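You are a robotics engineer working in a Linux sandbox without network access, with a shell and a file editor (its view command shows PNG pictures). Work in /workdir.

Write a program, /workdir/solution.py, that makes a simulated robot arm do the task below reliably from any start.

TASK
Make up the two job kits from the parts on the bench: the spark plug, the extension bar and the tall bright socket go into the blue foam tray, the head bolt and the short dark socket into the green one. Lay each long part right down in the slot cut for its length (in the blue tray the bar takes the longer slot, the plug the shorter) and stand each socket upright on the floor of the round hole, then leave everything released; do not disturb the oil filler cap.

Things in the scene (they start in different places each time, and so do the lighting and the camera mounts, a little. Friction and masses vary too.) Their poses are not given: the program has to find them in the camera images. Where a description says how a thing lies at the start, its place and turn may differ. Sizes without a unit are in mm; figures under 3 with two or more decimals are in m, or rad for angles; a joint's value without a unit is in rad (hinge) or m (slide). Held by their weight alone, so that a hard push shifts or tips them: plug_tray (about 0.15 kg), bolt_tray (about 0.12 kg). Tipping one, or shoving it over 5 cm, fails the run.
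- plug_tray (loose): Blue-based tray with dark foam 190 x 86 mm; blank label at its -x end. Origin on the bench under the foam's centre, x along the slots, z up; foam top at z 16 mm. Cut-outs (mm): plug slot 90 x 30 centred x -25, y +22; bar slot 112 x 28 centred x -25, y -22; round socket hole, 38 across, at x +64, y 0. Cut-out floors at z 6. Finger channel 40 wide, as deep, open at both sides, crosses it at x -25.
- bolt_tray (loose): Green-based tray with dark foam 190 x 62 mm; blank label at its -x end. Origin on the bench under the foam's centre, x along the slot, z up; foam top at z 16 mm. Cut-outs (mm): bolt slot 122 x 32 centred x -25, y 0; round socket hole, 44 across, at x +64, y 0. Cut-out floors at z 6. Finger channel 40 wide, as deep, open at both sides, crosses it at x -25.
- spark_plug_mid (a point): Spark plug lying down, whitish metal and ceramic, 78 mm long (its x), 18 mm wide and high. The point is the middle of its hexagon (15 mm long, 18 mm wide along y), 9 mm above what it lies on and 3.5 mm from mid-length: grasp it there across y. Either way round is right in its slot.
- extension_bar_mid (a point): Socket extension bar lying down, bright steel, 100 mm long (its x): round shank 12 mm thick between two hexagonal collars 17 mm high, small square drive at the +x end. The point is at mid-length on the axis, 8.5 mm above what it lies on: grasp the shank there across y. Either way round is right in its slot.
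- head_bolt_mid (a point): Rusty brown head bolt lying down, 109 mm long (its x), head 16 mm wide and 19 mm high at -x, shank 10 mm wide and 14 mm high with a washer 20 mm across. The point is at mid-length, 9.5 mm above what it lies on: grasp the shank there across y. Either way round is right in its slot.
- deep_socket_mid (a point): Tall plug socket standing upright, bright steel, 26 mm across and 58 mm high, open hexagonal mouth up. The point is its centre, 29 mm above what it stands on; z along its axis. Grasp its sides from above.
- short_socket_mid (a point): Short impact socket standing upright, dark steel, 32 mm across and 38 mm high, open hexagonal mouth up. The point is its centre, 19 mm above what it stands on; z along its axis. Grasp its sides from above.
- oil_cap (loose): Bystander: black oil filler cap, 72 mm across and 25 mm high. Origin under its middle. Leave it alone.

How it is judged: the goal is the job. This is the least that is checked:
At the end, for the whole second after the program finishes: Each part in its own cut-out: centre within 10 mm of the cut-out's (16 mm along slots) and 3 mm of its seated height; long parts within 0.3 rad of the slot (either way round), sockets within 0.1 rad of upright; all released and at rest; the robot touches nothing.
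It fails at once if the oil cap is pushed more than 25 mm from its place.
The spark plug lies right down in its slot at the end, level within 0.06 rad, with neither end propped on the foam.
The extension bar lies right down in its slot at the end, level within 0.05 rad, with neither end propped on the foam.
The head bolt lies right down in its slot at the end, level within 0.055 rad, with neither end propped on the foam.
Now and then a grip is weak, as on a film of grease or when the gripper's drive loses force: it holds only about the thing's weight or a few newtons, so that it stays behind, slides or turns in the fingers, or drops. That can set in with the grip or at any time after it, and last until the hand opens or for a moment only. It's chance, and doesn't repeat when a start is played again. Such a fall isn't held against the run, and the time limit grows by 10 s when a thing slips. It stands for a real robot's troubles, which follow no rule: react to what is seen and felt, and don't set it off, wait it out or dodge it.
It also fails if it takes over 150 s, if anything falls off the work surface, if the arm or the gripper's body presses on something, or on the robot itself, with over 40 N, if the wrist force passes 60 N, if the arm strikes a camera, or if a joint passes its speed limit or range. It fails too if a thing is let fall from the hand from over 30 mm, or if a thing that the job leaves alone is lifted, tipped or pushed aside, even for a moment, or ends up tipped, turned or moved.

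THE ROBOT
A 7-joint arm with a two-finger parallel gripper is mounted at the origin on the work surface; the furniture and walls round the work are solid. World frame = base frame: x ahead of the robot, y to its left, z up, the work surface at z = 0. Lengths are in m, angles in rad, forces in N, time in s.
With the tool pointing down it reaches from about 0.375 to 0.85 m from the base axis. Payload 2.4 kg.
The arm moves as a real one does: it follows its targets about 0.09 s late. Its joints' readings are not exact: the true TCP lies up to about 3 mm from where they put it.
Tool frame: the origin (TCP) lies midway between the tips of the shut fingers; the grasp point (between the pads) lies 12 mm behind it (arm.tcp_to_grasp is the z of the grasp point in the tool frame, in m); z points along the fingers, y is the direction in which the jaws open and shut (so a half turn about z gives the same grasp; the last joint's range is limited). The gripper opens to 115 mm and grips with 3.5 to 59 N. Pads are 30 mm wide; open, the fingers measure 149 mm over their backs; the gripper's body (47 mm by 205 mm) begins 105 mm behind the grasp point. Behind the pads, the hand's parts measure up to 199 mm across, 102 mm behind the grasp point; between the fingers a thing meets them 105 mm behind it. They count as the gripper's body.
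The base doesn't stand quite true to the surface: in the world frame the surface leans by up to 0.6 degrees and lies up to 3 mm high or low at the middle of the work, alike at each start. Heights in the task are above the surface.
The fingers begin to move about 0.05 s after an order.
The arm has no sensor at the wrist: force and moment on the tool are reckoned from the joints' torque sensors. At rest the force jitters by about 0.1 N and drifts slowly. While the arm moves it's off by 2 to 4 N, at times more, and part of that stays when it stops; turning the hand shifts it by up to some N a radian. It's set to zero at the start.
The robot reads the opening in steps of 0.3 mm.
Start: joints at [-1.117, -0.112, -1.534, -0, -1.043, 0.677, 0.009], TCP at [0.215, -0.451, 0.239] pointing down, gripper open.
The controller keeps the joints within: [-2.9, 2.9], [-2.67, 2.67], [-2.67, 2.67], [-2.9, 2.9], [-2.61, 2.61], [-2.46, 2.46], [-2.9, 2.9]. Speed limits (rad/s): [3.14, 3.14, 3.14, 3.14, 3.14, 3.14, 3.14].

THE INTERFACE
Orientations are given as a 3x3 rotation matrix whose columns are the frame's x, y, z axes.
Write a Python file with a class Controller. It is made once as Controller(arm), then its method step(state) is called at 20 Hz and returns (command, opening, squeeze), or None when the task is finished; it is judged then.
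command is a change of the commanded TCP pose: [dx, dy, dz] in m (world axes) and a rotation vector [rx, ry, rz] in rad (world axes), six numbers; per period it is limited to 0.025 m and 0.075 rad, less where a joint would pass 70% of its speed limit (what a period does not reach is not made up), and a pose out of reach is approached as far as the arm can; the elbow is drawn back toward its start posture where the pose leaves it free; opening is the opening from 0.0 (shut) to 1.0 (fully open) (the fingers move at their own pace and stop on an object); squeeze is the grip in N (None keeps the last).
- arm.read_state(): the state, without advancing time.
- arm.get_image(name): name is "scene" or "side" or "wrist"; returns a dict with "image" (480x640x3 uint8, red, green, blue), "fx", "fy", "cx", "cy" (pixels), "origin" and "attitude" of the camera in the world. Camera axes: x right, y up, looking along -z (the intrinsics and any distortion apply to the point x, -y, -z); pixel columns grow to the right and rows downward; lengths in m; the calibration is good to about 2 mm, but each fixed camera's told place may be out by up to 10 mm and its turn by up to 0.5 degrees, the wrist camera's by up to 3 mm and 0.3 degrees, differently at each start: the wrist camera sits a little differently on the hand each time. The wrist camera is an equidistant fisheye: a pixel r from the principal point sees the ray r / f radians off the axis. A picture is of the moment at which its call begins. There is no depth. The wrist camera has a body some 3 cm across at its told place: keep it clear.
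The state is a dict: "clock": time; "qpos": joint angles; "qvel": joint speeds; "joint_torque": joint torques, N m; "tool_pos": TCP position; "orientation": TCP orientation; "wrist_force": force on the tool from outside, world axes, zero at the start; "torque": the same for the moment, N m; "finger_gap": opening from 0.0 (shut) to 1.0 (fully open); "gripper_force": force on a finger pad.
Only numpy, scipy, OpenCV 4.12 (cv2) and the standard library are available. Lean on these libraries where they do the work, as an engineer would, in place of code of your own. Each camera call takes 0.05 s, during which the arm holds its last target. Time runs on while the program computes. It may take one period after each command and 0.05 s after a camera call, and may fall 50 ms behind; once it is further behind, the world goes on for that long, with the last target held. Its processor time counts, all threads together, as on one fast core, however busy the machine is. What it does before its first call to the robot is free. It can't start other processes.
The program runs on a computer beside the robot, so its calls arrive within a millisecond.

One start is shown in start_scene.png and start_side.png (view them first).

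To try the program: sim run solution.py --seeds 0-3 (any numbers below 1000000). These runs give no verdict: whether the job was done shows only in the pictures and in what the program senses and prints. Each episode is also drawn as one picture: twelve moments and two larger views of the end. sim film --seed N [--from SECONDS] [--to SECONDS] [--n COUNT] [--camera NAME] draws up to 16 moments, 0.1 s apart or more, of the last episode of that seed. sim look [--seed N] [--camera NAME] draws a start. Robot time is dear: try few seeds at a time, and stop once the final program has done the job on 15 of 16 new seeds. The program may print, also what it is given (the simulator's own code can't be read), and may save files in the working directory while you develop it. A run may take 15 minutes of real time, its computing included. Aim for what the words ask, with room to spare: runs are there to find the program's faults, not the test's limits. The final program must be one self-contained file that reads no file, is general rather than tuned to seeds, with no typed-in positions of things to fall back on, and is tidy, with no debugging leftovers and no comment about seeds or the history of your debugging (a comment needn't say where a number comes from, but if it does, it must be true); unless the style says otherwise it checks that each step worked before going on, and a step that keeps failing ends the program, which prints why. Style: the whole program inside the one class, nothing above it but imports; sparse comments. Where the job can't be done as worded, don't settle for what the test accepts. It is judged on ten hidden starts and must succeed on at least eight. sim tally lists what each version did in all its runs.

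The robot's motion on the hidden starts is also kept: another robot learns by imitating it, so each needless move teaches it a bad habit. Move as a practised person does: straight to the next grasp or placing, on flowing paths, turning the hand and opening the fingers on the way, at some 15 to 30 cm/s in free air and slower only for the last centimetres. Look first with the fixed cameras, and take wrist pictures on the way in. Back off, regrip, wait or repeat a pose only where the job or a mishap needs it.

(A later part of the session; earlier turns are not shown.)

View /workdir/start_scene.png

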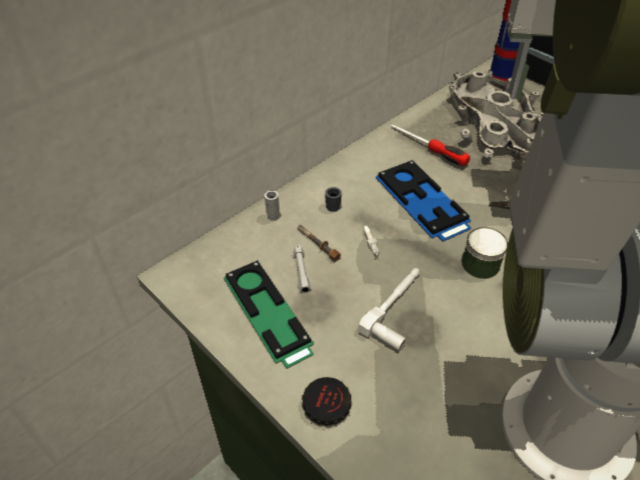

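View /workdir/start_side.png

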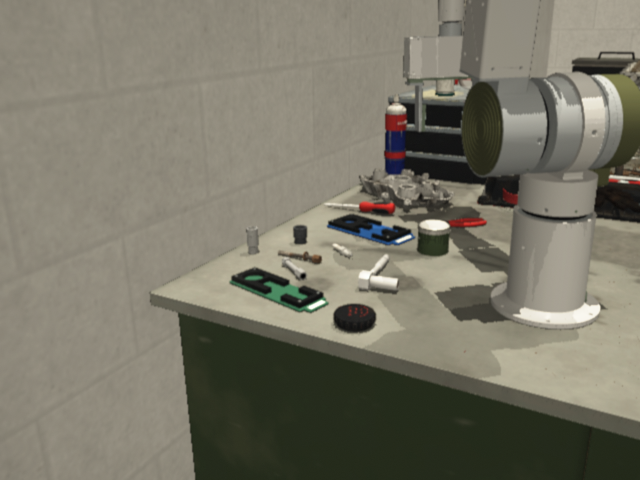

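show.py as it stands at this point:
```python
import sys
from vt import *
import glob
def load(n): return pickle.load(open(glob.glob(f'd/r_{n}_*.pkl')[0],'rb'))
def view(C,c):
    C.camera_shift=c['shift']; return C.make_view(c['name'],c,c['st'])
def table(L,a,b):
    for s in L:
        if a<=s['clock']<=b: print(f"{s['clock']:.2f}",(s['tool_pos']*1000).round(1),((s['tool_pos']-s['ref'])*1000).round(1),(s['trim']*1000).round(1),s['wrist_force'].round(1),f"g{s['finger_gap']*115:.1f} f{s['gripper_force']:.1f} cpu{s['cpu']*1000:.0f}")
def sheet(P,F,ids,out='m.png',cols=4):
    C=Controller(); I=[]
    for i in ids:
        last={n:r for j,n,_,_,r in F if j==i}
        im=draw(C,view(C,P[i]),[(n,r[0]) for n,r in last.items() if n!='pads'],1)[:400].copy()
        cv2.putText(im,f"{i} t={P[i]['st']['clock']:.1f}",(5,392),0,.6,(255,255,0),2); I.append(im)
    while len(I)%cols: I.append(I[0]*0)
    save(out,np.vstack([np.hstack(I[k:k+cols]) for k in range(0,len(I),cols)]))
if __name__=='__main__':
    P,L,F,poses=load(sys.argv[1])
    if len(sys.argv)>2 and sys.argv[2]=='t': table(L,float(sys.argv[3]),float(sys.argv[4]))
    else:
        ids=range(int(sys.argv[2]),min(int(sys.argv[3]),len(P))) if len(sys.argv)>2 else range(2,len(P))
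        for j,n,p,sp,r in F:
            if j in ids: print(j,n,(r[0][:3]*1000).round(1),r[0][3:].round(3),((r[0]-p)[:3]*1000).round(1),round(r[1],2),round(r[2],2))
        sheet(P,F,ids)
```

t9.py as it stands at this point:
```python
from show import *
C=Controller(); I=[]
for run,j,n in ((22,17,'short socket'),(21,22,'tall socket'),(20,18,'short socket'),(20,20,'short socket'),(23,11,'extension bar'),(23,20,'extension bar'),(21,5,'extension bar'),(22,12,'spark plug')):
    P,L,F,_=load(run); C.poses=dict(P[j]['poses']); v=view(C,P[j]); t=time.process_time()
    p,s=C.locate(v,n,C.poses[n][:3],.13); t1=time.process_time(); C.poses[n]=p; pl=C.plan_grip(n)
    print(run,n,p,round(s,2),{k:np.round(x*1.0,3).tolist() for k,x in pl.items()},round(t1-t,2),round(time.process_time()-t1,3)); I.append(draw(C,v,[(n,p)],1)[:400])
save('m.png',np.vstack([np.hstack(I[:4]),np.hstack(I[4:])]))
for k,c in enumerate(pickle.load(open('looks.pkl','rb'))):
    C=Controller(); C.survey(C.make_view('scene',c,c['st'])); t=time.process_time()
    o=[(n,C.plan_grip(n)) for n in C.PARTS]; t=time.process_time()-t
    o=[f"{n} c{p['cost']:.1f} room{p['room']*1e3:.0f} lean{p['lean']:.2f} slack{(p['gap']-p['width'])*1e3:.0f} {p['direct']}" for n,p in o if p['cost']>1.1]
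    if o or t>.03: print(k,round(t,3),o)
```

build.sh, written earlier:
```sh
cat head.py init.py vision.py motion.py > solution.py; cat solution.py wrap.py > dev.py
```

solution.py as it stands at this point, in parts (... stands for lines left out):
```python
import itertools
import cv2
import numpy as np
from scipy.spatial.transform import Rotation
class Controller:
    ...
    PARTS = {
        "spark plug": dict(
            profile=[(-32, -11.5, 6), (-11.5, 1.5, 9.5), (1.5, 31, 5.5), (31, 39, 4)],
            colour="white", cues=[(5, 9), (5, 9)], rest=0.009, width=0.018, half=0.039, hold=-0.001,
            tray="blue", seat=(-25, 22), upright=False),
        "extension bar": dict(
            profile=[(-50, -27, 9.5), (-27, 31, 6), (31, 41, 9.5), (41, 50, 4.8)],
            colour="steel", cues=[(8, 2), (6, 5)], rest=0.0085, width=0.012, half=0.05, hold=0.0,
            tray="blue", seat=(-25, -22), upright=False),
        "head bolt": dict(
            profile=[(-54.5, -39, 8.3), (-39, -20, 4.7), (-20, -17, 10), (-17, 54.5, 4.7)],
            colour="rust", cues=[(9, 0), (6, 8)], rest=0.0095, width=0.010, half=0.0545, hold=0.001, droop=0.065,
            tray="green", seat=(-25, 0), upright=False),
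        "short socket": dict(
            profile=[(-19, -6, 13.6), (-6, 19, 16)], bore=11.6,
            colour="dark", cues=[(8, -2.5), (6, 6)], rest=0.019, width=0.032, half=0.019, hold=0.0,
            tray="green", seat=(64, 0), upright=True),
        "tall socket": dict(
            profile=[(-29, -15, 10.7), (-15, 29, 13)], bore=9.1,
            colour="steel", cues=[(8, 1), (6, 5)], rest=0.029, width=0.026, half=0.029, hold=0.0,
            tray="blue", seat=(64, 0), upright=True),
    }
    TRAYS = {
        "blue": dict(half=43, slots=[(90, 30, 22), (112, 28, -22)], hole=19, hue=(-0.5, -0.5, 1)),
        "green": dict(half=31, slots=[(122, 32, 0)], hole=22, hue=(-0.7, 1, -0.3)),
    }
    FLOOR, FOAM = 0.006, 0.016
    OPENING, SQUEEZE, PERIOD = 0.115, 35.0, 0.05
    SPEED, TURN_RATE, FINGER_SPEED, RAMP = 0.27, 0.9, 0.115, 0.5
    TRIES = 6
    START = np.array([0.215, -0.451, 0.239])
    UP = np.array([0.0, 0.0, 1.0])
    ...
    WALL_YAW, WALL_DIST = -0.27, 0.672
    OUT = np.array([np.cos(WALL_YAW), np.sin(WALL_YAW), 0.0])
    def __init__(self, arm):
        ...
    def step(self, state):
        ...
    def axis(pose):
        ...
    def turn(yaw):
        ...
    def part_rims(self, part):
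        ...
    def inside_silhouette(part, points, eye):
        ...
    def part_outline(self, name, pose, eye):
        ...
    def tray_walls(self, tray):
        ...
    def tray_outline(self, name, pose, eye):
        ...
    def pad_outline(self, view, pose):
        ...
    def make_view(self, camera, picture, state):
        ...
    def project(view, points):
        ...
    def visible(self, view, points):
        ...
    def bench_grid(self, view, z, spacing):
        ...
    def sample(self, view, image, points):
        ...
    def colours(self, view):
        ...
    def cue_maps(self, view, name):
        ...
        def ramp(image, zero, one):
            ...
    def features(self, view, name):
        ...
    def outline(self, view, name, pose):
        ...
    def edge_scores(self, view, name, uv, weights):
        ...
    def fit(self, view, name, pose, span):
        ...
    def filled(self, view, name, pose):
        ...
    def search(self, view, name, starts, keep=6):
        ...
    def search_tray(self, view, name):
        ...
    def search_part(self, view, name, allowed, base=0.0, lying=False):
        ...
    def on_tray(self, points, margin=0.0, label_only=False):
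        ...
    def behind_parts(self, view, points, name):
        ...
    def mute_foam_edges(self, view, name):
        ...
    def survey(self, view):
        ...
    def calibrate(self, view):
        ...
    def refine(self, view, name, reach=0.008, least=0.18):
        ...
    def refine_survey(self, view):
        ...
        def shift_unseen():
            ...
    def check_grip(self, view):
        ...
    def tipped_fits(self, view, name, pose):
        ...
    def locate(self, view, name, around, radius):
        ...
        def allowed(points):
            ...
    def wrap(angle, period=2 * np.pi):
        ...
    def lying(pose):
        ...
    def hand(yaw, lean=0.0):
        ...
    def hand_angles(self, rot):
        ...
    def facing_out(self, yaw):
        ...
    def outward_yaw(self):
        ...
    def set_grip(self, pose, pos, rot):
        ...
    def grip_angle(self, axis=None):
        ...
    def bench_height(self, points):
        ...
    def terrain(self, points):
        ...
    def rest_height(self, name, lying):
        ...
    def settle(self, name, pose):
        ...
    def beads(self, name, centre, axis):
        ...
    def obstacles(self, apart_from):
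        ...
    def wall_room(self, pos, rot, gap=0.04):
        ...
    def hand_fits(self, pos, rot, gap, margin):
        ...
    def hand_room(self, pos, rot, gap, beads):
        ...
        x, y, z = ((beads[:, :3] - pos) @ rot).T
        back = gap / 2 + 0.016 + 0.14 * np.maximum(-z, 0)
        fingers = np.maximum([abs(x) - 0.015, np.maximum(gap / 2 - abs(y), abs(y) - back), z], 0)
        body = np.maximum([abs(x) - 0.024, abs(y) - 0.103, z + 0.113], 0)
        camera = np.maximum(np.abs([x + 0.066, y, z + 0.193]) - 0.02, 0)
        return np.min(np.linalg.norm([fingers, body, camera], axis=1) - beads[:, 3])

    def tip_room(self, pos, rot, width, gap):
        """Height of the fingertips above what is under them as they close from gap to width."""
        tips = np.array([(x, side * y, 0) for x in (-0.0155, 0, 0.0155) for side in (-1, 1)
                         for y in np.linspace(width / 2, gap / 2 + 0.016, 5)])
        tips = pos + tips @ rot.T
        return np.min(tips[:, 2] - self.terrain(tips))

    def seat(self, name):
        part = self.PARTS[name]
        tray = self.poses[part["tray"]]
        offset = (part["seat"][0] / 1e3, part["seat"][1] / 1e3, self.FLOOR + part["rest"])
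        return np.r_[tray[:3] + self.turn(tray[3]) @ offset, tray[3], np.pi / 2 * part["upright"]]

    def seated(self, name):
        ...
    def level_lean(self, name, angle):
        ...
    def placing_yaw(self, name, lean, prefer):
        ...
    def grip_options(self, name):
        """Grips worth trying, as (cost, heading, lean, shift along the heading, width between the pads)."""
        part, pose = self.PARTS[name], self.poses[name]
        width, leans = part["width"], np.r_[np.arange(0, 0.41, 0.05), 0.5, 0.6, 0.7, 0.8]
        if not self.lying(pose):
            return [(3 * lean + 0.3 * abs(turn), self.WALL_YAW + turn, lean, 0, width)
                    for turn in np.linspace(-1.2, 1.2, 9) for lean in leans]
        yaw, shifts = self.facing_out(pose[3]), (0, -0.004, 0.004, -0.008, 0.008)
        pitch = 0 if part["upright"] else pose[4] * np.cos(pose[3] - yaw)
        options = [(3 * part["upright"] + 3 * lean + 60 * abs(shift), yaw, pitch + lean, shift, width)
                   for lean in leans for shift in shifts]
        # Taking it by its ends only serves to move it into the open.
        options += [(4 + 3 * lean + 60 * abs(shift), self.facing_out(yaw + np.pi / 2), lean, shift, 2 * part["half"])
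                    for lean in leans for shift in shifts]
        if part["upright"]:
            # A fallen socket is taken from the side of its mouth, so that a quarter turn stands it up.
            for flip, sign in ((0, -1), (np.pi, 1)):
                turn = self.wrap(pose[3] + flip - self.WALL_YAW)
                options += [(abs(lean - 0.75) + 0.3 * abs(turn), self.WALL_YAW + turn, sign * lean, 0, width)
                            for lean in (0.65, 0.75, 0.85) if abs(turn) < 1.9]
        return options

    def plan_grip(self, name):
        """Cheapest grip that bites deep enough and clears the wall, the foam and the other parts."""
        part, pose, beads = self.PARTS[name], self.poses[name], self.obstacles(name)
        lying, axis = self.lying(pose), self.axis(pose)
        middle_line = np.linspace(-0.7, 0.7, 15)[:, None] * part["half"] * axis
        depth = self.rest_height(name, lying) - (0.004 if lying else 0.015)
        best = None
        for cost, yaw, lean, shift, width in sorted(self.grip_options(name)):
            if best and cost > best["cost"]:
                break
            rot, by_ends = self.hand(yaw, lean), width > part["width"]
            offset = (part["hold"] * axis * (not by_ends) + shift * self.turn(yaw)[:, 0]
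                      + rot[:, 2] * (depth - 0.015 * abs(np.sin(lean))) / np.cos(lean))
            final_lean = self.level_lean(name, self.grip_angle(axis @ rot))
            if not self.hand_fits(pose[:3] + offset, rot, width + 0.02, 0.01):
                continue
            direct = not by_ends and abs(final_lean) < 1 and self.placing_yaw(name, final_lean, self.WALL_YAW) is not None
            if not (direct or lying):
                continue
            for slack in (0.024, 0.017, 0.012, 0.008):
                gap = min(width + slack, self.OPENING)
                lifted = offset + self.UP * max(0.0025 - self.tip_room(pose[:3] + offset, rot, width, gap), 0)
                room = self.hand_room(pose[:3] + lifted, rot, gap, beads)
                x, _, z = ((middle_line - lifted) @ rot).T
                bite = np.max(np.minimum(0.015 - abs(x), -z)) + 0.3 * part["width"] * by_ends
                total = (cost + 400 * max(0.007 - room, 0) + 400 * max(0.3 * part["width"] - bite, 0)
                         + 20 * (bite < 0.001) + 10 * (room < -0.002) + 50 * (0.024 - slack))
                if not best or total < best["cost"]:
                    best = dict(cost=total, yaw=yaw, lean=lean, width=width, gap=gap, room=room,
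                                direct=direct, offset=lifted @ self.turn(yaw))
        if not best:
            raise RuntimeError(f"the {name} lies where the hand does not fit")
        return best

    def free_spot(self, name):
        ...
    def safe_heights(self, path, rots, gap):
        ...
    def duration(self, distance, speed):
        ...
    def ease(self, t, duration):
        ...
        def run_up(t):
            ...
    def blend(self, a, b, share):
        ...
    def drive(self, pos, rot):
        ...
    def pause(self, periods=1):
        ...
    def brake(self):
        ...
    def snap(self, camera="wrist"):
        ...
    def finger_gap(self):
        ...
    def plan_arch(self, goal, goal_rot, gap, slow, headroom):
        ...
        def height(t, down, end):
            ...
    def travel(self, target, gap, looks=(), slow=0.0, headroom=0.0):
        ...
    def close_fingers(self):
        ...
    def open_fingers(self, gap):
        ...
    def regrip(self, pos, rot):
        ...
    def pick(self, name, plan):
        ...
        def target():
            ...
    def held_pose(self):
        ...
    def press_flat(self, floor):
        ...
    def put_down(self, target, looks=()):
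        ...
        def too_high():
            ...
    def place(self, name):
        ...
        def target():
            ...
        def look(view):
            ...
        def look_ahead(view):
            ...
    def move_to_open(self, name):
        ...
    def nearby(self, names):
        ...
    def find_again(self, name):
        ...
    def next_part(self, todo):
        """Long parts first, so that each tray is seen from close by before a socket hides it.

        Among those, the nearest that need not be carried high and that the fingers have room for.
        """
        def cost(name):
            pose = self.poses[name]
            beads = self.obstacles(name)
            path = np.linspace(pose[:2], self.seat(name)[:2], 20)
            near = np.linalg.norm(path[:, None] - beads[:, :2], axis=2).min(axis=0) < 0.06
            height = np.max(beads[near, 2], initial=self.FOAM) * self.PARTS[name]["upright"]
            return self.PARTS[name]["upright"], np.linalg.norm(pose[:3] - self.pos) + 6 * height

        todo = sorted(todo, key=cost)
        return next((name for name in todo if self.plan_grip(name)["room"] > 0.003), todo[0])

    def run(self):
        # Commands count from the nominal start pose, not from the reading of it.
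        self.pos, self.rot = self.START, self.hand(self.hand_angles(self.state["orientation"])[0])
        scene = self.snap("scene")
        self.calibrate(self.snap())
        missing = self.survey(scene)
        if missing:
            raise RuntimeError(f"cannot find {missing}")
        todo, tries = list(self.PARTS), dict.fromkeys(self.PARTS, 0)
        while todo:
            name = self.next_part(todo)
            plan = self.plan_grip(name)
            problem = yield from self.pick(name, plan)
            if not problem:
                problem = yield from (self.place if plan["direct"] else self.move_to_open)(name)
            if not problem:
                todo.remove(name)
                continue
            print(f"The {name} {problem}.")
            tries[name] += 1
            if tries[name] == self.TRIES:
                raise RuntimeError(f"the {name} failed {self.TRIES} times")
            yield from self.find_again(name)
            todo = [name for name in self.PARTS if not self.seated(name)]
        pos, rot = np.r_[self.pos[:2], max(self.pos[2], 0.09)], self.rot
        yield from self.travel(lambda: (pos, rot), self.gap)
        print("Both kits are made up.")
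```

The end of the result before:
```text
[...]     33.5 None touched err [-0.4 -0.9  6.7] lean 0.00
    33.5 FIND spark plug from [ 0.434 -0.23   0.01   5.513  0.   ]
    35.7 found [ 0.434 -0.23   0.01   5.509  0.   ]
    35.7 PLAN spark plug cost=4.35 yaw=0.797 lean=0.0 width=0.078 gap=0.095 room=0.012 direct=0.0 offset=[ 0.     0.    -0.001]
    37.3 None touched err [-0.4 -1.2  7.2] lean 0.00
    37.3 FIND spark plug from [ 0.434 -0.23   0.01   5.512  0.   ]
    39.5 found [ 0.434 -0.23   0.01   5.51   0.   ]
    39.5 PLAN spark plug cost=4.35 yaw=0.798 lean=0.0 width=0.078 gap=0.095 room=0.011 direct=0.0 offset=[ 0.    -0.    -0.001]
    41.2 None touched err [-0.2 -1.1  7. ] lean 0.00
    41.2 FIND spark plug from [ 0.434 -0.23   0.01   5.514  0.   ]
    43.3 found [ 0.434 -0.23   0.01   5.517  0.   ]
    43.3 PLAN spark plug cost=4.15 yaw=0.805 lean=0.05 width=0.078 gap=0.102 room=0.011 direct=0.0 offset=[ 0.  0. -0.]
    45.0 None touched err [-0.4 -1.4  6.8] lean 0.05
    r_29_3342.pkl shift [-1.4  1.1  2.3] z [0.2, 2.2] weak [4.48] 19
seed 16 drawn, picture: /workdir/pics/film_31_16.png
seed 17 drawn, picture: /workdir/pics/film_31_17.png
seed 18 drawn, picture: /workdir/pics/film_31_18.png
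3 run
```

```bash
cd /workdir && python3 show.py 29 2 26 >/dev/null; cp m.png m1.png; python3 show.py 28 12 32 | tail -12;
```

View /workdir/m1.png

View /workdir/m.png

```text
27 short socket [ 401.  -376.8   30.8] [1.386 0.622] [-0.  -0.3  0. ] 0.38 1.0
27 short socket [ 400.1 -375.9   28.7] [ 4.104 -0.291] [-0.9  4.4  0. ] 0.23 1.0
27 short socket [ 400.2 -375.8   29.6] [ 4.111 -0.328] [0.1 0.1 0. ] 0.22 1.0
27 short socket [ 404.2 -375.6   30.8] [ 4.165 -0.69 ] [4.  0.2 0. ] 0.32 1.0
27 short socket [ 400.8 -380.7   27.1] [ 4.162 -0.01 ] [ 0.5 -4.9  0. ] 0.23 1.0
27 short socket [ 401.1 -380.4   27.1] [4.086 0.01 ] [ 0.9 -4.5  0. ] 0.23 1.0
27 short socket [ 405.2 -375.6   30.8] [4.205 0.69 ] [5.  0.3 0. ] 0.34 1.0
27 short socket [ 355.5 -473.    17.6] [6.073 0.   ] [-3.7 -2.6  0. ] 0.1 1.0
27 short socket [ 355.5 -473.    17.6] [6.073 0.   ] [0. 0. 0.] 0.1 1.0
28 short socket [ 400.3 -384.7   26.6] [0.    1.571] [-0.  0.  0.] 0.69 1.0
28 head bolt [ 332.1 -344.    17.1] [-0.557  0.   ] [-1.1 -0.5  0. ] 0.65 0.97
28 head bolt [ 343.4 -351.    17.1] [2.577 0.   ] [10.2 -7.4  0. ] 0.43 1.0
```

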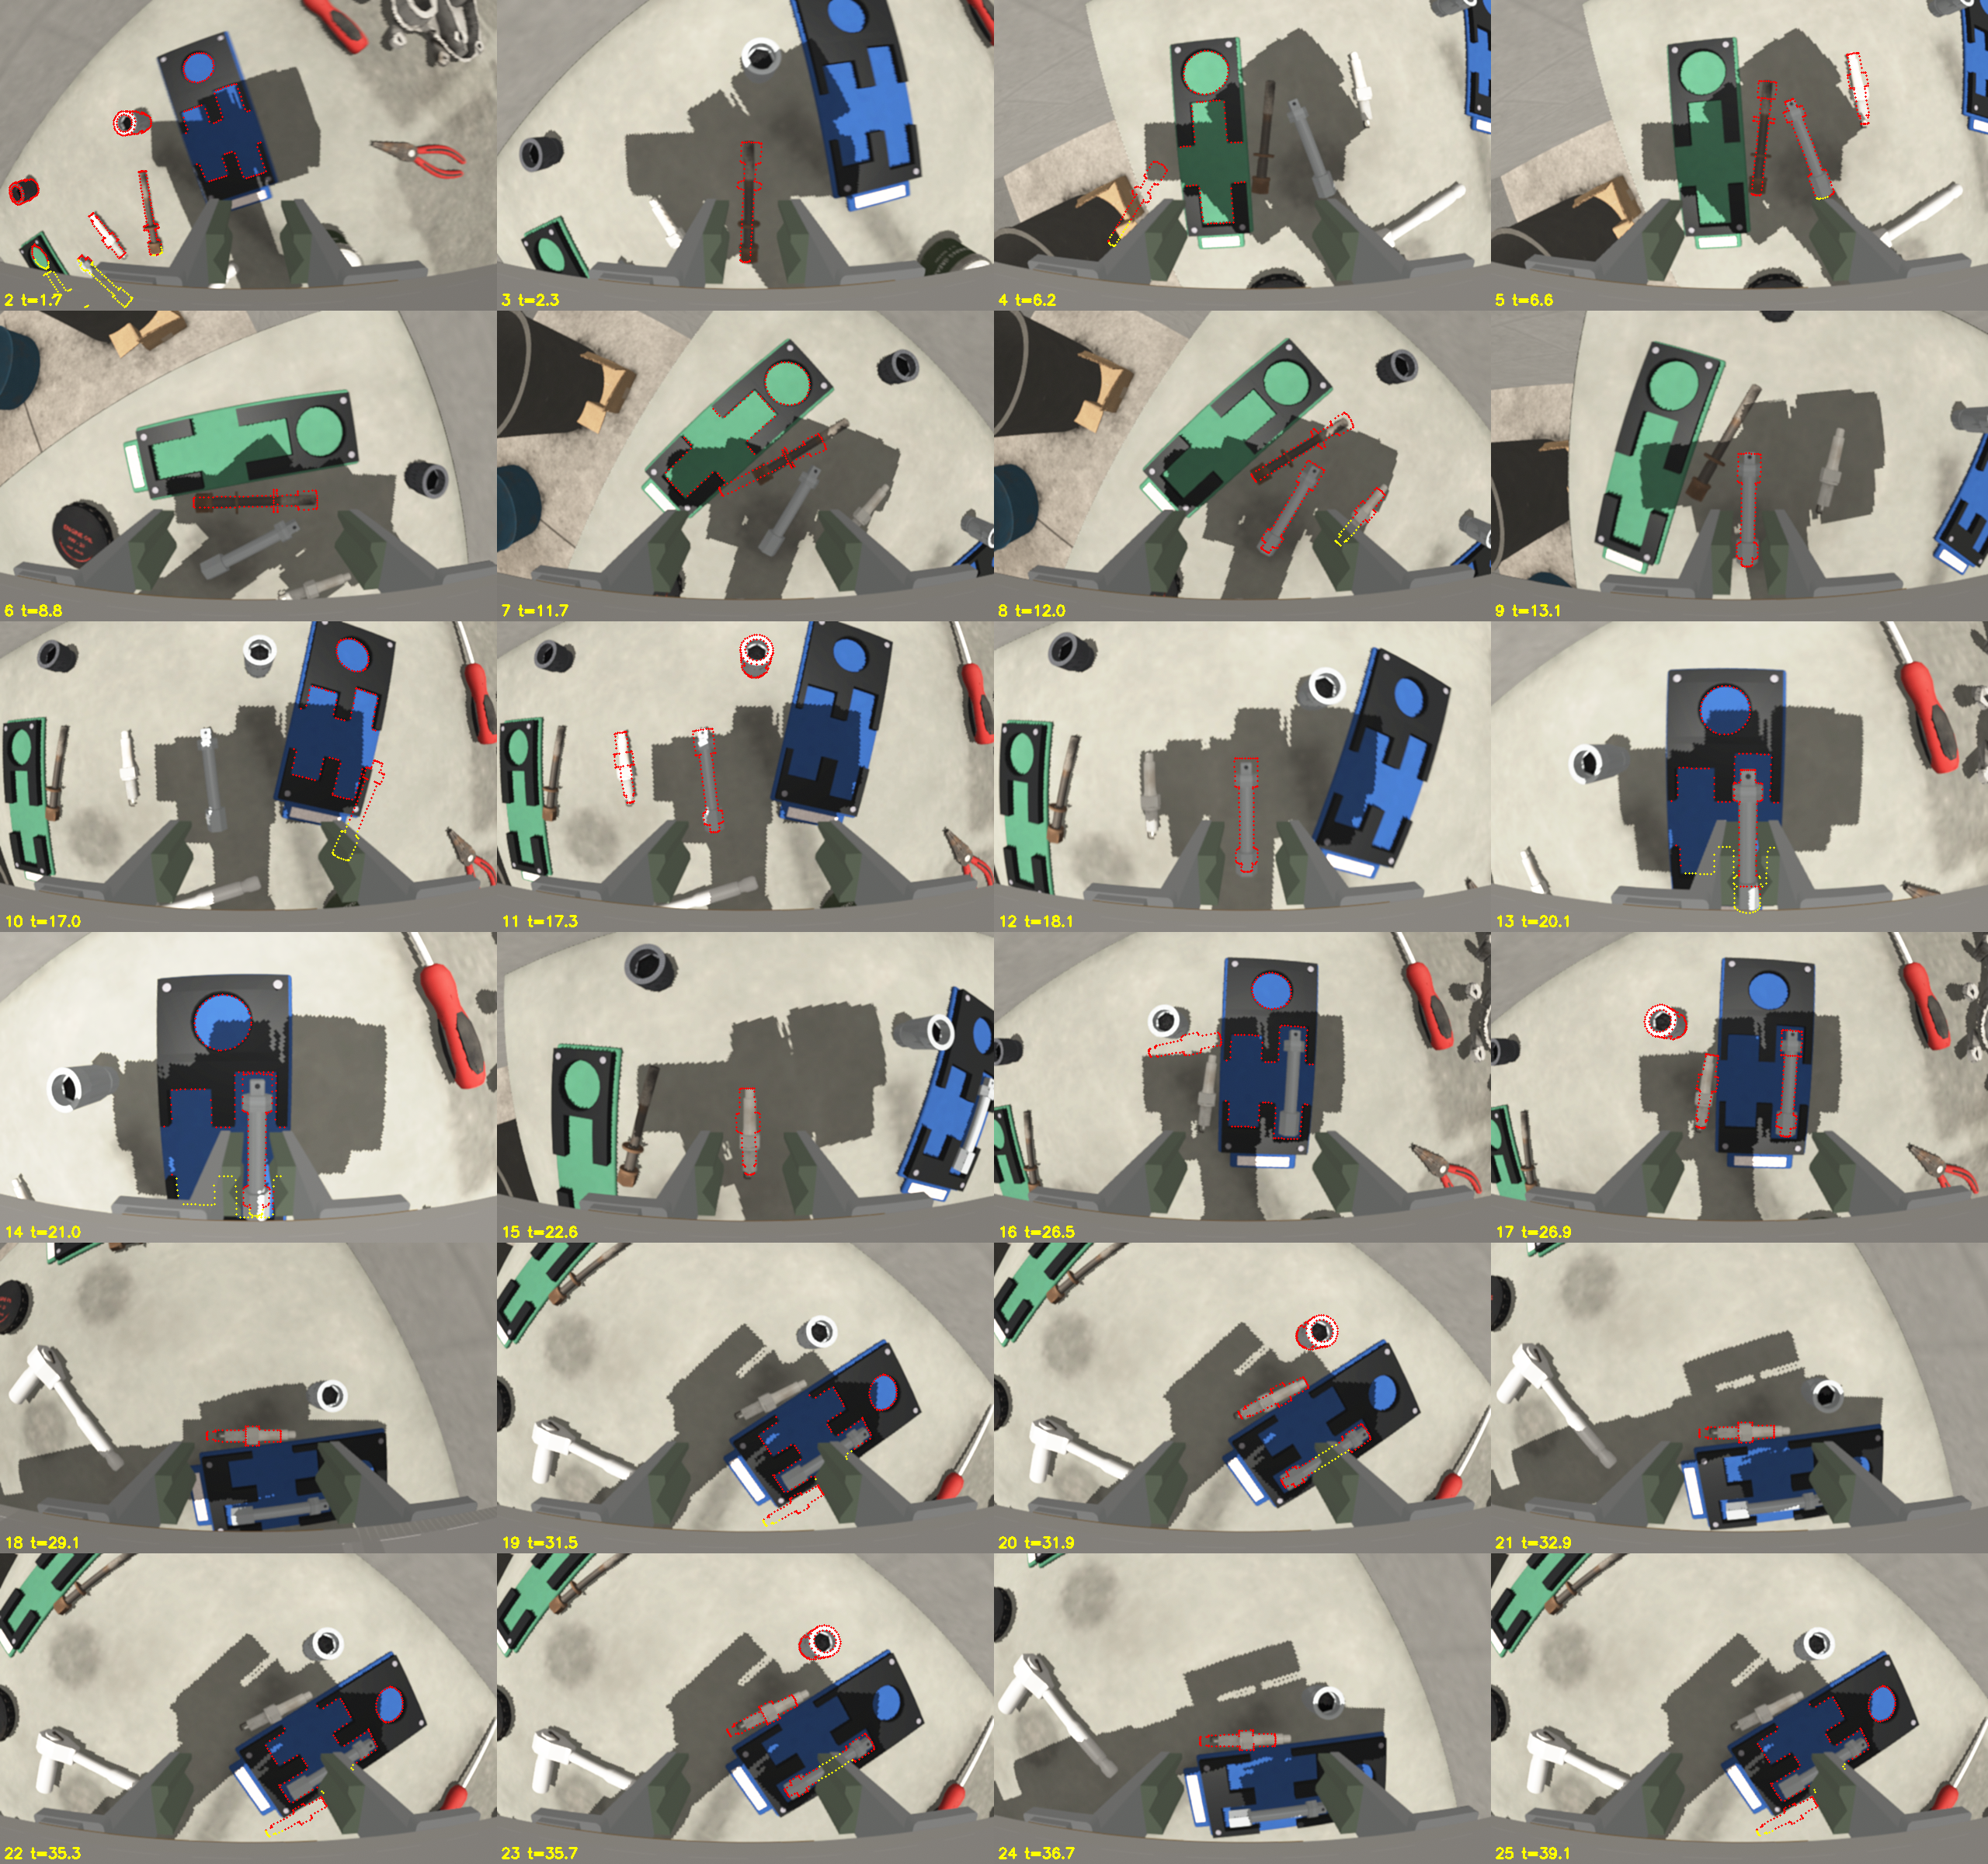

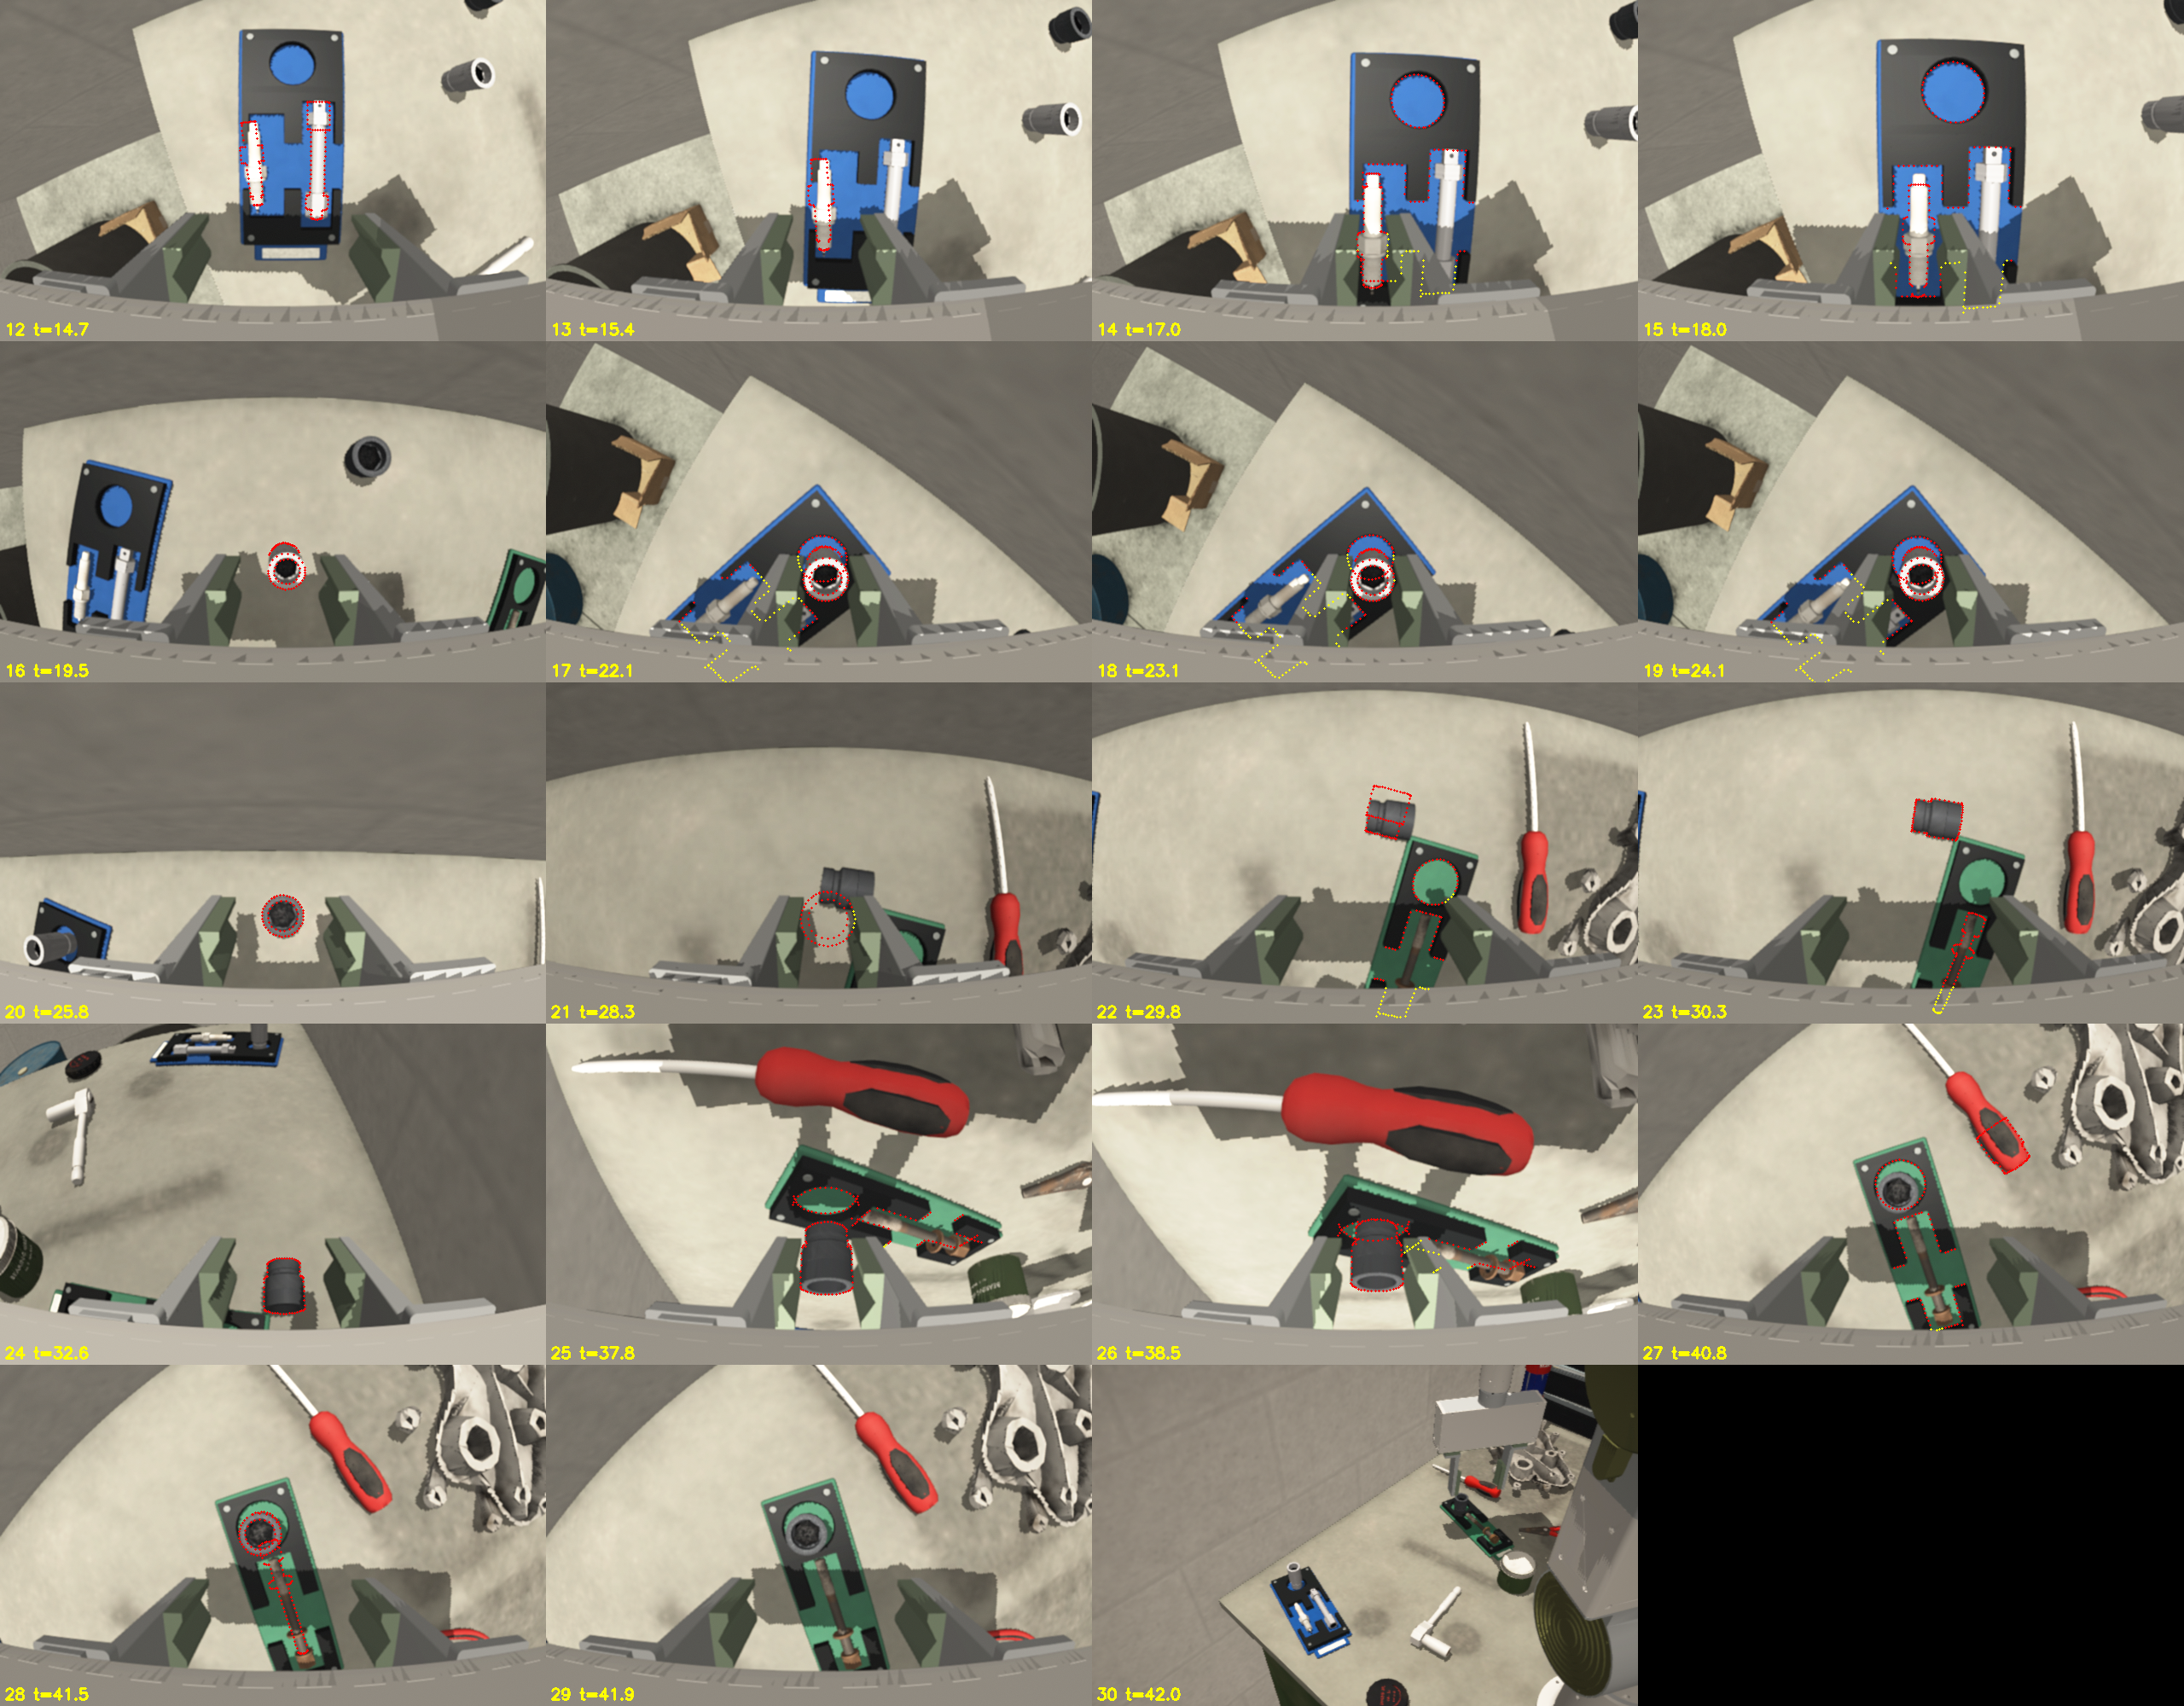

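```bash
cd /workdir && python3 - <<'E'
s=open('motion.py').read()
old=s[s.index("    def tip_room"):s.index("    def seat(self")]
new='''    def tip_room(self, pos, rot, width, gap, margin=0.0):
        """Height of the fingertips above what is under them, or within margin, as they close from gap to width."""
        tips = np.array([(x * (0.0155 + margin), side * y, 0) for x in (-1, 0, 1) for side in (-1, 1)
                         for y in np.linspace(width / 2, gap / 2 + 0.016 + margin, 5)])
        tips = pos + tips @ rot.T
        return np.min(tips[:, 2] - self.terrain(tips))

'''
s=s.replace(old,new)
s=s.replace('''                    for lean in leans for shift in shifts]
        if part["upright"]:
            # A fallen''','''                    for lean in leans for shift in (*shifts, -0.011, 0.011)]
        if part["upright"]:
            # A fallen''')
s=s.replace('''        middle_line = np.linspace(-0.7, 0.7, 15)[:, None] * part["half"] * axis
''','''        middle_line = np.linspace(-0.7, 0.7, 15)[:, None] * part["half"] * axis
        ends = np.outer((-1, 1), part["half"] * self.axis(pose - (0, 0, 0, 0, part.get("droop", 0))))
''')
old=s[s.index("                x, _, z = ((middle_line - lifted)"):s.index('                if not best or total < best["cost"]')]
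new='''                x, _, z = (((ends if by_ends else middle_line) - lifted) @ rot).T
                bites = np.minimum(0.015 - abs(x), -z)
                bite = bites.min() + 0.3 * part["width"] if by_ends else bites.max()
                tight = sum(self.tip_room(pose[:3] + lifted, rot, width, gap, margin) < 0 for margin in (0.002, 0.004))
                total = (cost + 400 * max(0.007 - room, 0) + 400 * max(0.3 * part["width"] - bite, 0)
                         + 20 * (bite < 0.001) + 10 * (room < -0.002) + 50 * (0.024 - slack) + tight)
'''
s=s.replace(old,new)
s=s.replace('''                                direct=direct, offset=lifted @ self.turn(yaw))
''','''                                direct=direct, offset=lifted @ self.turn(yaw))
                if best["cost"] <= cost + 50 * (0.024 - slack):
                    break
''')
open('motion.py','w').write(s)
E
sh build.sh; cat > t14.py <<'E'
from show import *
C=Controller()
for run,j,n in ((29,6,'head bolt'),(29,18,'spark plug'),(29,24,'spark plug'),(29,24,'head bolt'),(28,13,'spark plug'),(28,24,'short socket')):
    P,L,F,_=load(run); C.poses=dict(P[j]['poses']); t=time.process_time(); pl=C.plan_grip(n)
    print(run,n,{k:np.round(x*1.0,3).tolist() for k,x in pl.items()},round(time.process_time()-t,3))
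E
python3 t14.py; python3 t9.py
```

```text
29 head bolt {'cost': 6.199, 'yaw': 0.898, 'lean': 0.1, 'width': 0.109, 'gap': 0.115, 'room': 0.018, 'direct': 0.0, 'offset': [-0.011, 0.0, -0.004]} 0.284
29 spark plug {'cost': 7.791, 'yaw': 0.81, 'lean': 0.1, 'width': 0.078, 'gap': 0.086, 'room': 0.015, 'direct': 0.0, 'offset': [-0.004, -0.0, 0.001]} 0.18
29 spark plug {'cost': 5.6, 'yaw': 0.797, 'lean': 0.0, 'width': 0.078, 'gap': 0.09, 'room': 0.012, 'direct': 0.0, 'offset': [0.0, 0.0, -0.001]} 0.127
29 head bolt {'cost': 4.616, 'yaw': 0.883, 'lean': 0.15, 'width': 0.109, 'gap': 0.115, 'room': 0.039, 'direct': 0.0, 'offset': [0.0, -0.0, -0.003]} 0.095
28 spark plug {'cost': 1.16, 'yaw': -0.526, 'lean': 0.0, 'width': 0.018, 'gap': 0.042, 'room': 0.009, 'direct': 1.0, 'offset': [-0.001, 0.0, -0.005]} 0.032
28 short socket {'cost': 1.049, 'yaw': 1.158, 'lean': 0.75, 'width': 0.032, 'gap': 0.056, 'room': 0.034, 'direct': 1.0, 'offset': [0.002, -0.0, -0.002]} 0.008
22 short socket [ 0.5382 -0.312   0.0149  4.7322  0.    ] 0.59 {'cost': 6.377, 'yaw': 0.02, 'lean': 0.2, 'width': 0.038, 'gap': 0.062, 'room': 0.041, 'direct': 0.0, 'offset': [0.006, 0.0, 0.005]} 0.54 0.062
21 tall socket [ 0.5522 -0.2922  0.0132  4.5109  0.    ] 0.59 {'cost': 4.75, 'yaw': -0.201, 'lean': 0.25, 'width': 0.058, 'gap': 0.082, 'room': 0.032, 'direct': 0.0, 'offset': [0.001, -0.0, -0.005]} 0.4 0.003
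20 short socket [ 0.4106 -0.3777  0.0228  3.0339  0.    ] 0.38 {'cost': 3.145, 'yaw': -0.108, 'lean': 0.65, 'width': 0.032, 'gap': 0.056, 'room': 0.025, 'direct': 1.0, 'offset': [0.002, -0.0, 0.006]} 0.51 0.006
20 short socket [ 0.4105 -0.3789  0.0228  3.0123  0.    ] 0.38 {'cost': 3.138, 'yaw': -0.129, 'lean': 0.65, 'width': 0.032, 'gap': 0.056, 'room': 0.019, 'direct': 1.0, 'offset': [0.002, -0.0, 0.006]} 0.51 0.006
23 extension bar [ 0.4209 -0.1893  0.009   5.7959  0.    ] 0.65 {'cost': 0.6, 'yaw': -0.487, 'lean': 0.0, 'width': 0.012, 'gap': 0.024, 'room': 0.073, 'direct': 1.0, 'offset': [0.0, 0.0, -0.005]} 0.27 0.01
23 extension bar [ 0.4207 -0.1883  0.0088  5.7955  0.    ] 0.65 {'cost': 4.0, 'yaw': 1.083, 'lean': 0.0, 'width': 0.1, 'gap': 0.115, 'room': 0.007, 'direct': 0.0, 'offset': [0.0, 0.0, -0.005]} 0.25 0.058
21 extension bar [ 0.4198 -0.3346  0.0222  5.8345 -0.1587] 0.76 {'cost': 0.234, 'yaw': -0.449, 'lean': -0.109, 'width': 0.012, 'gap': 0.036, 'room': 0.125, 'direct': 1.0, 'offset': [-0.0, -0.0, -0.003]} 0.37 0.002
22 spark plug [ 0.4771 -0.0239  0.0084  5.5979  0.    ] 0.4 {'cost': 4.0, 'yaw': 0.885, 'lean': 0.0, 'width': 0.078, 'gap': 0.102, 'room': 0.015, 'direct': 0.0, 'offset': [0.0, -0.0, -0.005]} 0.23 0.077
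11 0.031 []
15 0.119 ['spark plug c2.6 room3 lean0.00 slack8 True', 'head bolt c1.5 room5 lean0.00 slack8 True']
32 0.078 ['extension bar c4.5 room102 lean0.00 slack15 False']
35 0.018 ['tall socket c1.5 room7 lean0.35 slack17 True']
38 0.079 ['spark plug c1.4 room6 lean0.00 slack8 True', 'head bolt c1.4 room6 lean0.00 slack8 True']
```

```bash
cd /workdir && cat > t15.py <<'E'
from show import *
C=Controller(); P,L,F,_=load(29)
for t,j in ((29.7,19),(33.5,22),(37.3,25),(41.2,28),(45,30)):
    s=min(L,key=lambda s:abs(s['clock']-t)); tr=P[j]['poses']['blue']; g=s['finger_gap']*.115
    c=np.array([(x*.015,sd*(g/2+d),0) for x in(-1,1) for sd in(-1,1) for d in (0,.016)])
    w=(s['tool_pos']+c@s['orientation'].T-tr[:3])@C.turn(tr[3])*1e3
    print(t,w[np.argsort(w[:,1])[:3]].round(1).tolist(),s['wrist_force'].round(1),((P[j]['poses']['spark plug'][:3]-tr[:3])@C.turn(tr[3])*1e3).round(1))
table(L,32.9,33.7)
E
python3 t15.py
```

```text
29.7 [[17.7, 31.4, 14.2], [1.8, 33.4, 14.2], [-83.5, 44.4, 14.5]] [-3.  -1.4 19.7] [-37.6  57.6   9.3]
33.5 [[18.4, 34.8, 15.1], [2.5, 36.6, 15.2], [-86.9, 46.8, 15.5]] [-3.9  1.2 31. ] [-39.6  57.1   9.4]
37.3 [[18.8, 34.6, 15.7], [2.8, 36.3, 15.8], [-91.6, 46.2, 16.1]] [-2.5  1.5 17.5] [-41.9  56.8   9.5]
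41.2 [[18.8, 35.1, 15.6], [2.9, 36.6, 15.6], [-91.6, 45.4, 15.6]] [-2.7 -1.3 17.2] [-44.1  56.2   9.5]
45 [[18.7, 35.2, 15.3], [2.7, 36.4, 15.4], [-99.0, 44.1, 15.7]] [-3.2  1.6 19.1] [-46.4  55.4   9.5]
32.94 [ 429.8 -228.5   87.6] [-4.1  1.6 18.1] [0. 0. 0.] [ 0.8 -2.1  1.6] g90.0 f0.0 cpu21
33.04 [ 432.8 -229.8   80.8] [-1.2  0.2 20.3] [0. 0. 0.] [ 1.2 -3.2  1.1] g90.0 f0.0 cpu0
33.09 [ 434.5 -230.9   76.9] [ 0.5 -0.9 25.5] [0. 0. 0.] [ 0.2 -3.   3.5] g90.0 f0.0 cpu0
33.14 [ 437.3 -232.    69. ] [ 3.2 -2.  26.5] [0. 0. 0.] [ 3.9 -2.9  4. ] g90.0 f0.0 cpu0
33.19 [ 435.5 -231.    58.1] [ 1.4 -1.1 23.7] [0. 0. 0.] [ 1.6 -4.2  0.5] g90.0 f0.0 cpu0
33.24 [ 432.8 -229.6   47.2] [-1.3  0.3 19.6] [0. 0. 0.] [-0.4 -2.2  0.7] g90.0 f0.0 cpu0
33.29 [ 432.  -229.2   37.7] [-2.1  0.8 15.5] [0. 0. 0.] [ 1.5 -3.9  0.9] g90.0 f0.0 cpu1
33.34 [ 432.2 -229.3   29.9] [-1.9  0.6 11.8] [0. 0. 0.] [ 0.4 -3.2  0.9] g90.0 f0.0 cpu0
33.39 [ 432.5 -229.5   23.7] [-1.6  0.5  8.6] [0. 0. 0.] [ 0.7 -3.4  0.5] g90.0 f0.0 cpu0
33.44 [ 432.8 -229.6   18.9] [-1.4  0.4  6. ] [0. 0. 0.] [ 0.6 -3.9  0.3] g90.0 f0.0 cpu1
33.49 [ 433.1 -229.7   16. ] [-1.1  0.2 -1. ] [0. 0. 0.] [-3.9  1.2 31. ] g90.0 f17.2 cpu0
33.54 [ 434.5 -230.8   15.9] [ 0.4 -0.9 -3.7] [0. 0. 0.] [-1.5 -1.4 21.2] g90.0 f11.3 cpu0
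33.59 [ 434.6 -230.9   16. ] [ 0.4 -1.  -5.4] [0. 0. 0.] [-1.4 -0.5 16.6] g90.0 f8.4 cpu0
33.64 [ 434.6 -230.9   16. ] [ 0.4 -0.9 -6.5] [0. 0. 0.] [-0.9 -1.9 12.2] g90.0 f6.3 cpu0
33.69 [ 434.5 -230.9   16.1] [ 0.4 -0.9 -7.1] [0. 0. 0.] [ 1.2 -3.1  3.4] g90.0 f1.7 cpu0
```

```bash
cd /workdir && python3 - <<'E'
s=open('motion.py').read()
old=s[s.index("        tips = np.array([(x * (0.0155"):s.index("        return np.min(tips[:, 2]")]
new='''        x, y = np.linspace(-1, 1, 9) * (0.0155 + margin), np.linspace(width / 2, gap / 2 + 0.016 + margin, 7)
        tips = (pos + x[:, None, None] * rot[:, 0] + np.r_[y, -y][:, None] * rot[:, 1]).reshape(-1, 3)
'''
s=s.replace(old,new)
old=s[s.index("        todo = sorted(todo, key=cost)"):s.index("    def run(self)")]
new='''        plans = {}
        for name in sorted(todo, key=cost):
            plans[name] = self.plan_grip(name)
            if plans[name]["cost"] < 2.5:
                break
        return min(plans.items(), key=lambda item: item[1]["cost"])

'''
s=s.replace(old,new)
s=s.replace('''            name = self.next_part(todo)
            plan = self.plan_grip(name)
''','''            name, plan = self.next_part(todo)
''')
s=s.replace('''        """Long parts first, so that each tray is seen from close by before a socket hides it.

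        Among those, the nearest that need not be carried high and that the fingers have room for.
''','''        """The part to take next and its grip. Those that the fingers have little room for come last.

        Long parts go first, so that each tray is seen from close by before a socket hides it;
        among equals, the nearest that need not be carried high.
''')
open('motion.py','w').write(s)
E
sh build.sh; python3 t14.py; python3 t9.py; cat > t16.py <<'E'
from show import *
import cProfile
C=Controller(); P,L,F,_=load(29); C.poses=dict(P[6]['poses'])
cProfile.run("C.plan_grip('head bolt')",sort='cumtime')
E
python3 t16.py | head -20
```

```text
29 head bolt {'cost': 6.199, 'yaw': 0.898, 'lean': 0.1, 'width': 0.109, 'gap': 0.115, 'room': 0.018, 'direct': 0.0, 'offset': [-0.011, 0.0, -0.004]} 0.282
29 spark plug {'cost': 8.229, 'yaw': 0.81, 'lean': 0.05, 'width': 0.078, 'gap': 0.102, 'room': 0.003, 'direct': 0.0, 'offset': [0.008, 0.0, -0.0]} 0.165
29 spark plug {'cost': 8.24, 'yaw': 0.797, 'lean': 0.1, 'width': 0.078, 'gap': 0.102, 'room': 0.001, 'direct': 0.0, 'offset': [0.011, -0.0, 0.001]} 0.166
29 head bolt {'cost': 4.66, 'yaw': 0.883, 'lean': 0.0, 'width': 0.109, 'gap': 0.115, 'room': 0.041, 'direct': 0.0, 'offset': [-0.011, -0.0, -0.006]} 0.091
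28 spark plug {'cost': 1.16, 'yaw': -0.526, 'lean': 0.0, 'width': 0.018, 'gap': 0.042, 'room': 0.009, 'direct': 1.0, 'offset': [-0.001, 0.0, -0.005]} 0.029
28 short socket {'cost': 1.049, 'yaw': 1.158, 'lean': 0.75, 'width': 0.032, 'gap': 0.056, 'room': 0.034, 'direct': 1.0, 'offset': [0.002, -0.0, -0.002]} 0.008
22 short socket [ 0.5382 -0.312   0.0149  4.7322  0.    ] 0.59 {'cost': 6.377, 'yaw': 0.02, 'lean': 0.2, 'width': 0.038, 'gap': 0.062, 'room': 0.041, 'direct': 0.0, 'offset': [0.006, 0.0, 0.005]} 0.55 0.057
21 tall socket [ 0.5522 -0.2922  0.0132  4.5109  0.    ] 0.59 {'cost': 4.75, 'yaw': -0.201, 'lean': 0.25, 'width': 0.058, 'gap': 0.082, 'room': 0.032, 'direct': 0.0, 'offset': [0.001, -0.0, -0.005]} 0.41 0.003
20 short socket [ 0.4106 -0.3777  0.0228  3.0339  0.    ] 0.38 {'cost': 3.145, 'yaw': -0.108, 'lean': 0.65, 'width': 0.032, 'gap': 0.056, 'room': 0.025, 'direct': 1.0, 'offset': [0.002, -0.0, 0.006]} 0.52 0.006
20 short socket [ 0.4105 -0.3789  0.0228  3.0123  0.    ] 0.38 {'cost': 3.138, 'yaw': -0.129, 'lean': 0.65, 'width': 0.032, 'gap': 0.056, 'room': 0.019, 'direct': 1.0, 'offset': [0.002, -0.0, 0.006]} 0.53 0.006
23 extension bar [ 0.4209 -0.1893  0.009   5.7959  0.    ] 0.65 {'cost': 0.6, 'yaw': -0.487, 'lean': 0.0, 'width': 0.012, 'gap': 0.024, 'room': 0.073, 'direct': 1.0, 'offset': [0.0, 0.0, -0.005]} 0.27 0.009
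23 extension bar [ 0.4207 -0.1883  0.0088  5.7955  0.    ] 0.65 {'cost': 4.0, 'yaw': 1.083, 'lean': 0.0, 'width': 0.1, 'gap': 0.115, 'room': 0.007, 'direct': 0.0, 'offset': [0.0, 0.0, -0.005]} 0.25 0.053
21 extension bar [ 0.4198 -0.3346  0.0222  5.8345 -0.1587] 0.76 {'cost': 0.234, 'yaw': -0.449, 'lean': -0.109, 'width': 0.012, 'gap': 0.036, 'room': 0.125, 'direct': 1.0, 'offset': [-0.0, -0.0, -0.003]} 0.38 0.002
22 spark plug [ 0.4771 -0.0239  0.0084  5.5979  0.    ] 0.4 {'cost': 4.0, 'yaw': 0.885, 'lean': 0.0, 'width': 0.078, 'gap': 0.102, 'room': 0.015, 'direct': 0.0, 'offset': [0.0, -0.0, -0.005]} 0.24 0.072
15 0.108 ['spark plug c2.6 room3 lean0.00 slack8 True', 'head bolt c1.5 room5 lean0.00 slack8 True']
32 0.073 ['extension bar c4.5 room102 lean0.00 slack15 False']
35 0.017 ['tall socket c1.5 room7 lean0.35 slack17 True']
38 0.073 ['spark plug c1.4 room6 lean0.00 slack8 True', 'head bolt c1.4 room6 lean0.00 slack8 True']
         156328 function calls (156320 primitive calls) in 0.198 seconds

   Ordered by: cumulative time

   ncalls  tottime  percall  cumtime  percall filename:lineno(function)
        1    0.000    0.000    0.198    0.198 {built-in method builtins.exec}
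        1    0.000    0.000    0.198    0.198 <string>:1(<module>)
        1    0.008    0.008    0.198    0.198 <string>:670(plan_grip)
     1593    0.015    0.000    0.162    0.000 <string>:615(tip_room)
      531    0.001    0.000    0.110    0.000 {built-in method builtins.sum}
     1593    0.001    0.000    0.109    0.000 <string>:697(<genexpr>)
     1593    0.073    0.000    0.109    0.000 <string>:551(terrain)
     3199    0.014    0.000    0.021    0.000 function_base.py:26(linspace)
      531    0.011    0.000    0.016    0.000 <string>:606(hand_room)
     1593    0.010    0.000    0.014    0.000 <string>:547(bench_height)
     1659    0.010    0.000    0.014    0.000 _index_tricks_impl.py:344(__getitem__)
     3405    0.012    0.000    0.012    0.000 <string>:82(turn)
    25850    0.010    0.000    0.010    0.000 {built-in method builtins.abs}
     3856    0.003    0.000    0.007    0.000 fromnumeric.py:69(_wrapreduction)
     2124    0.001    0.000    0.005    0.000 fromnumeric.py:3190(min)
Exception ignored on flushing sys.stdout:
BrokenPipeError: [Errno 32] Broken pipe
```

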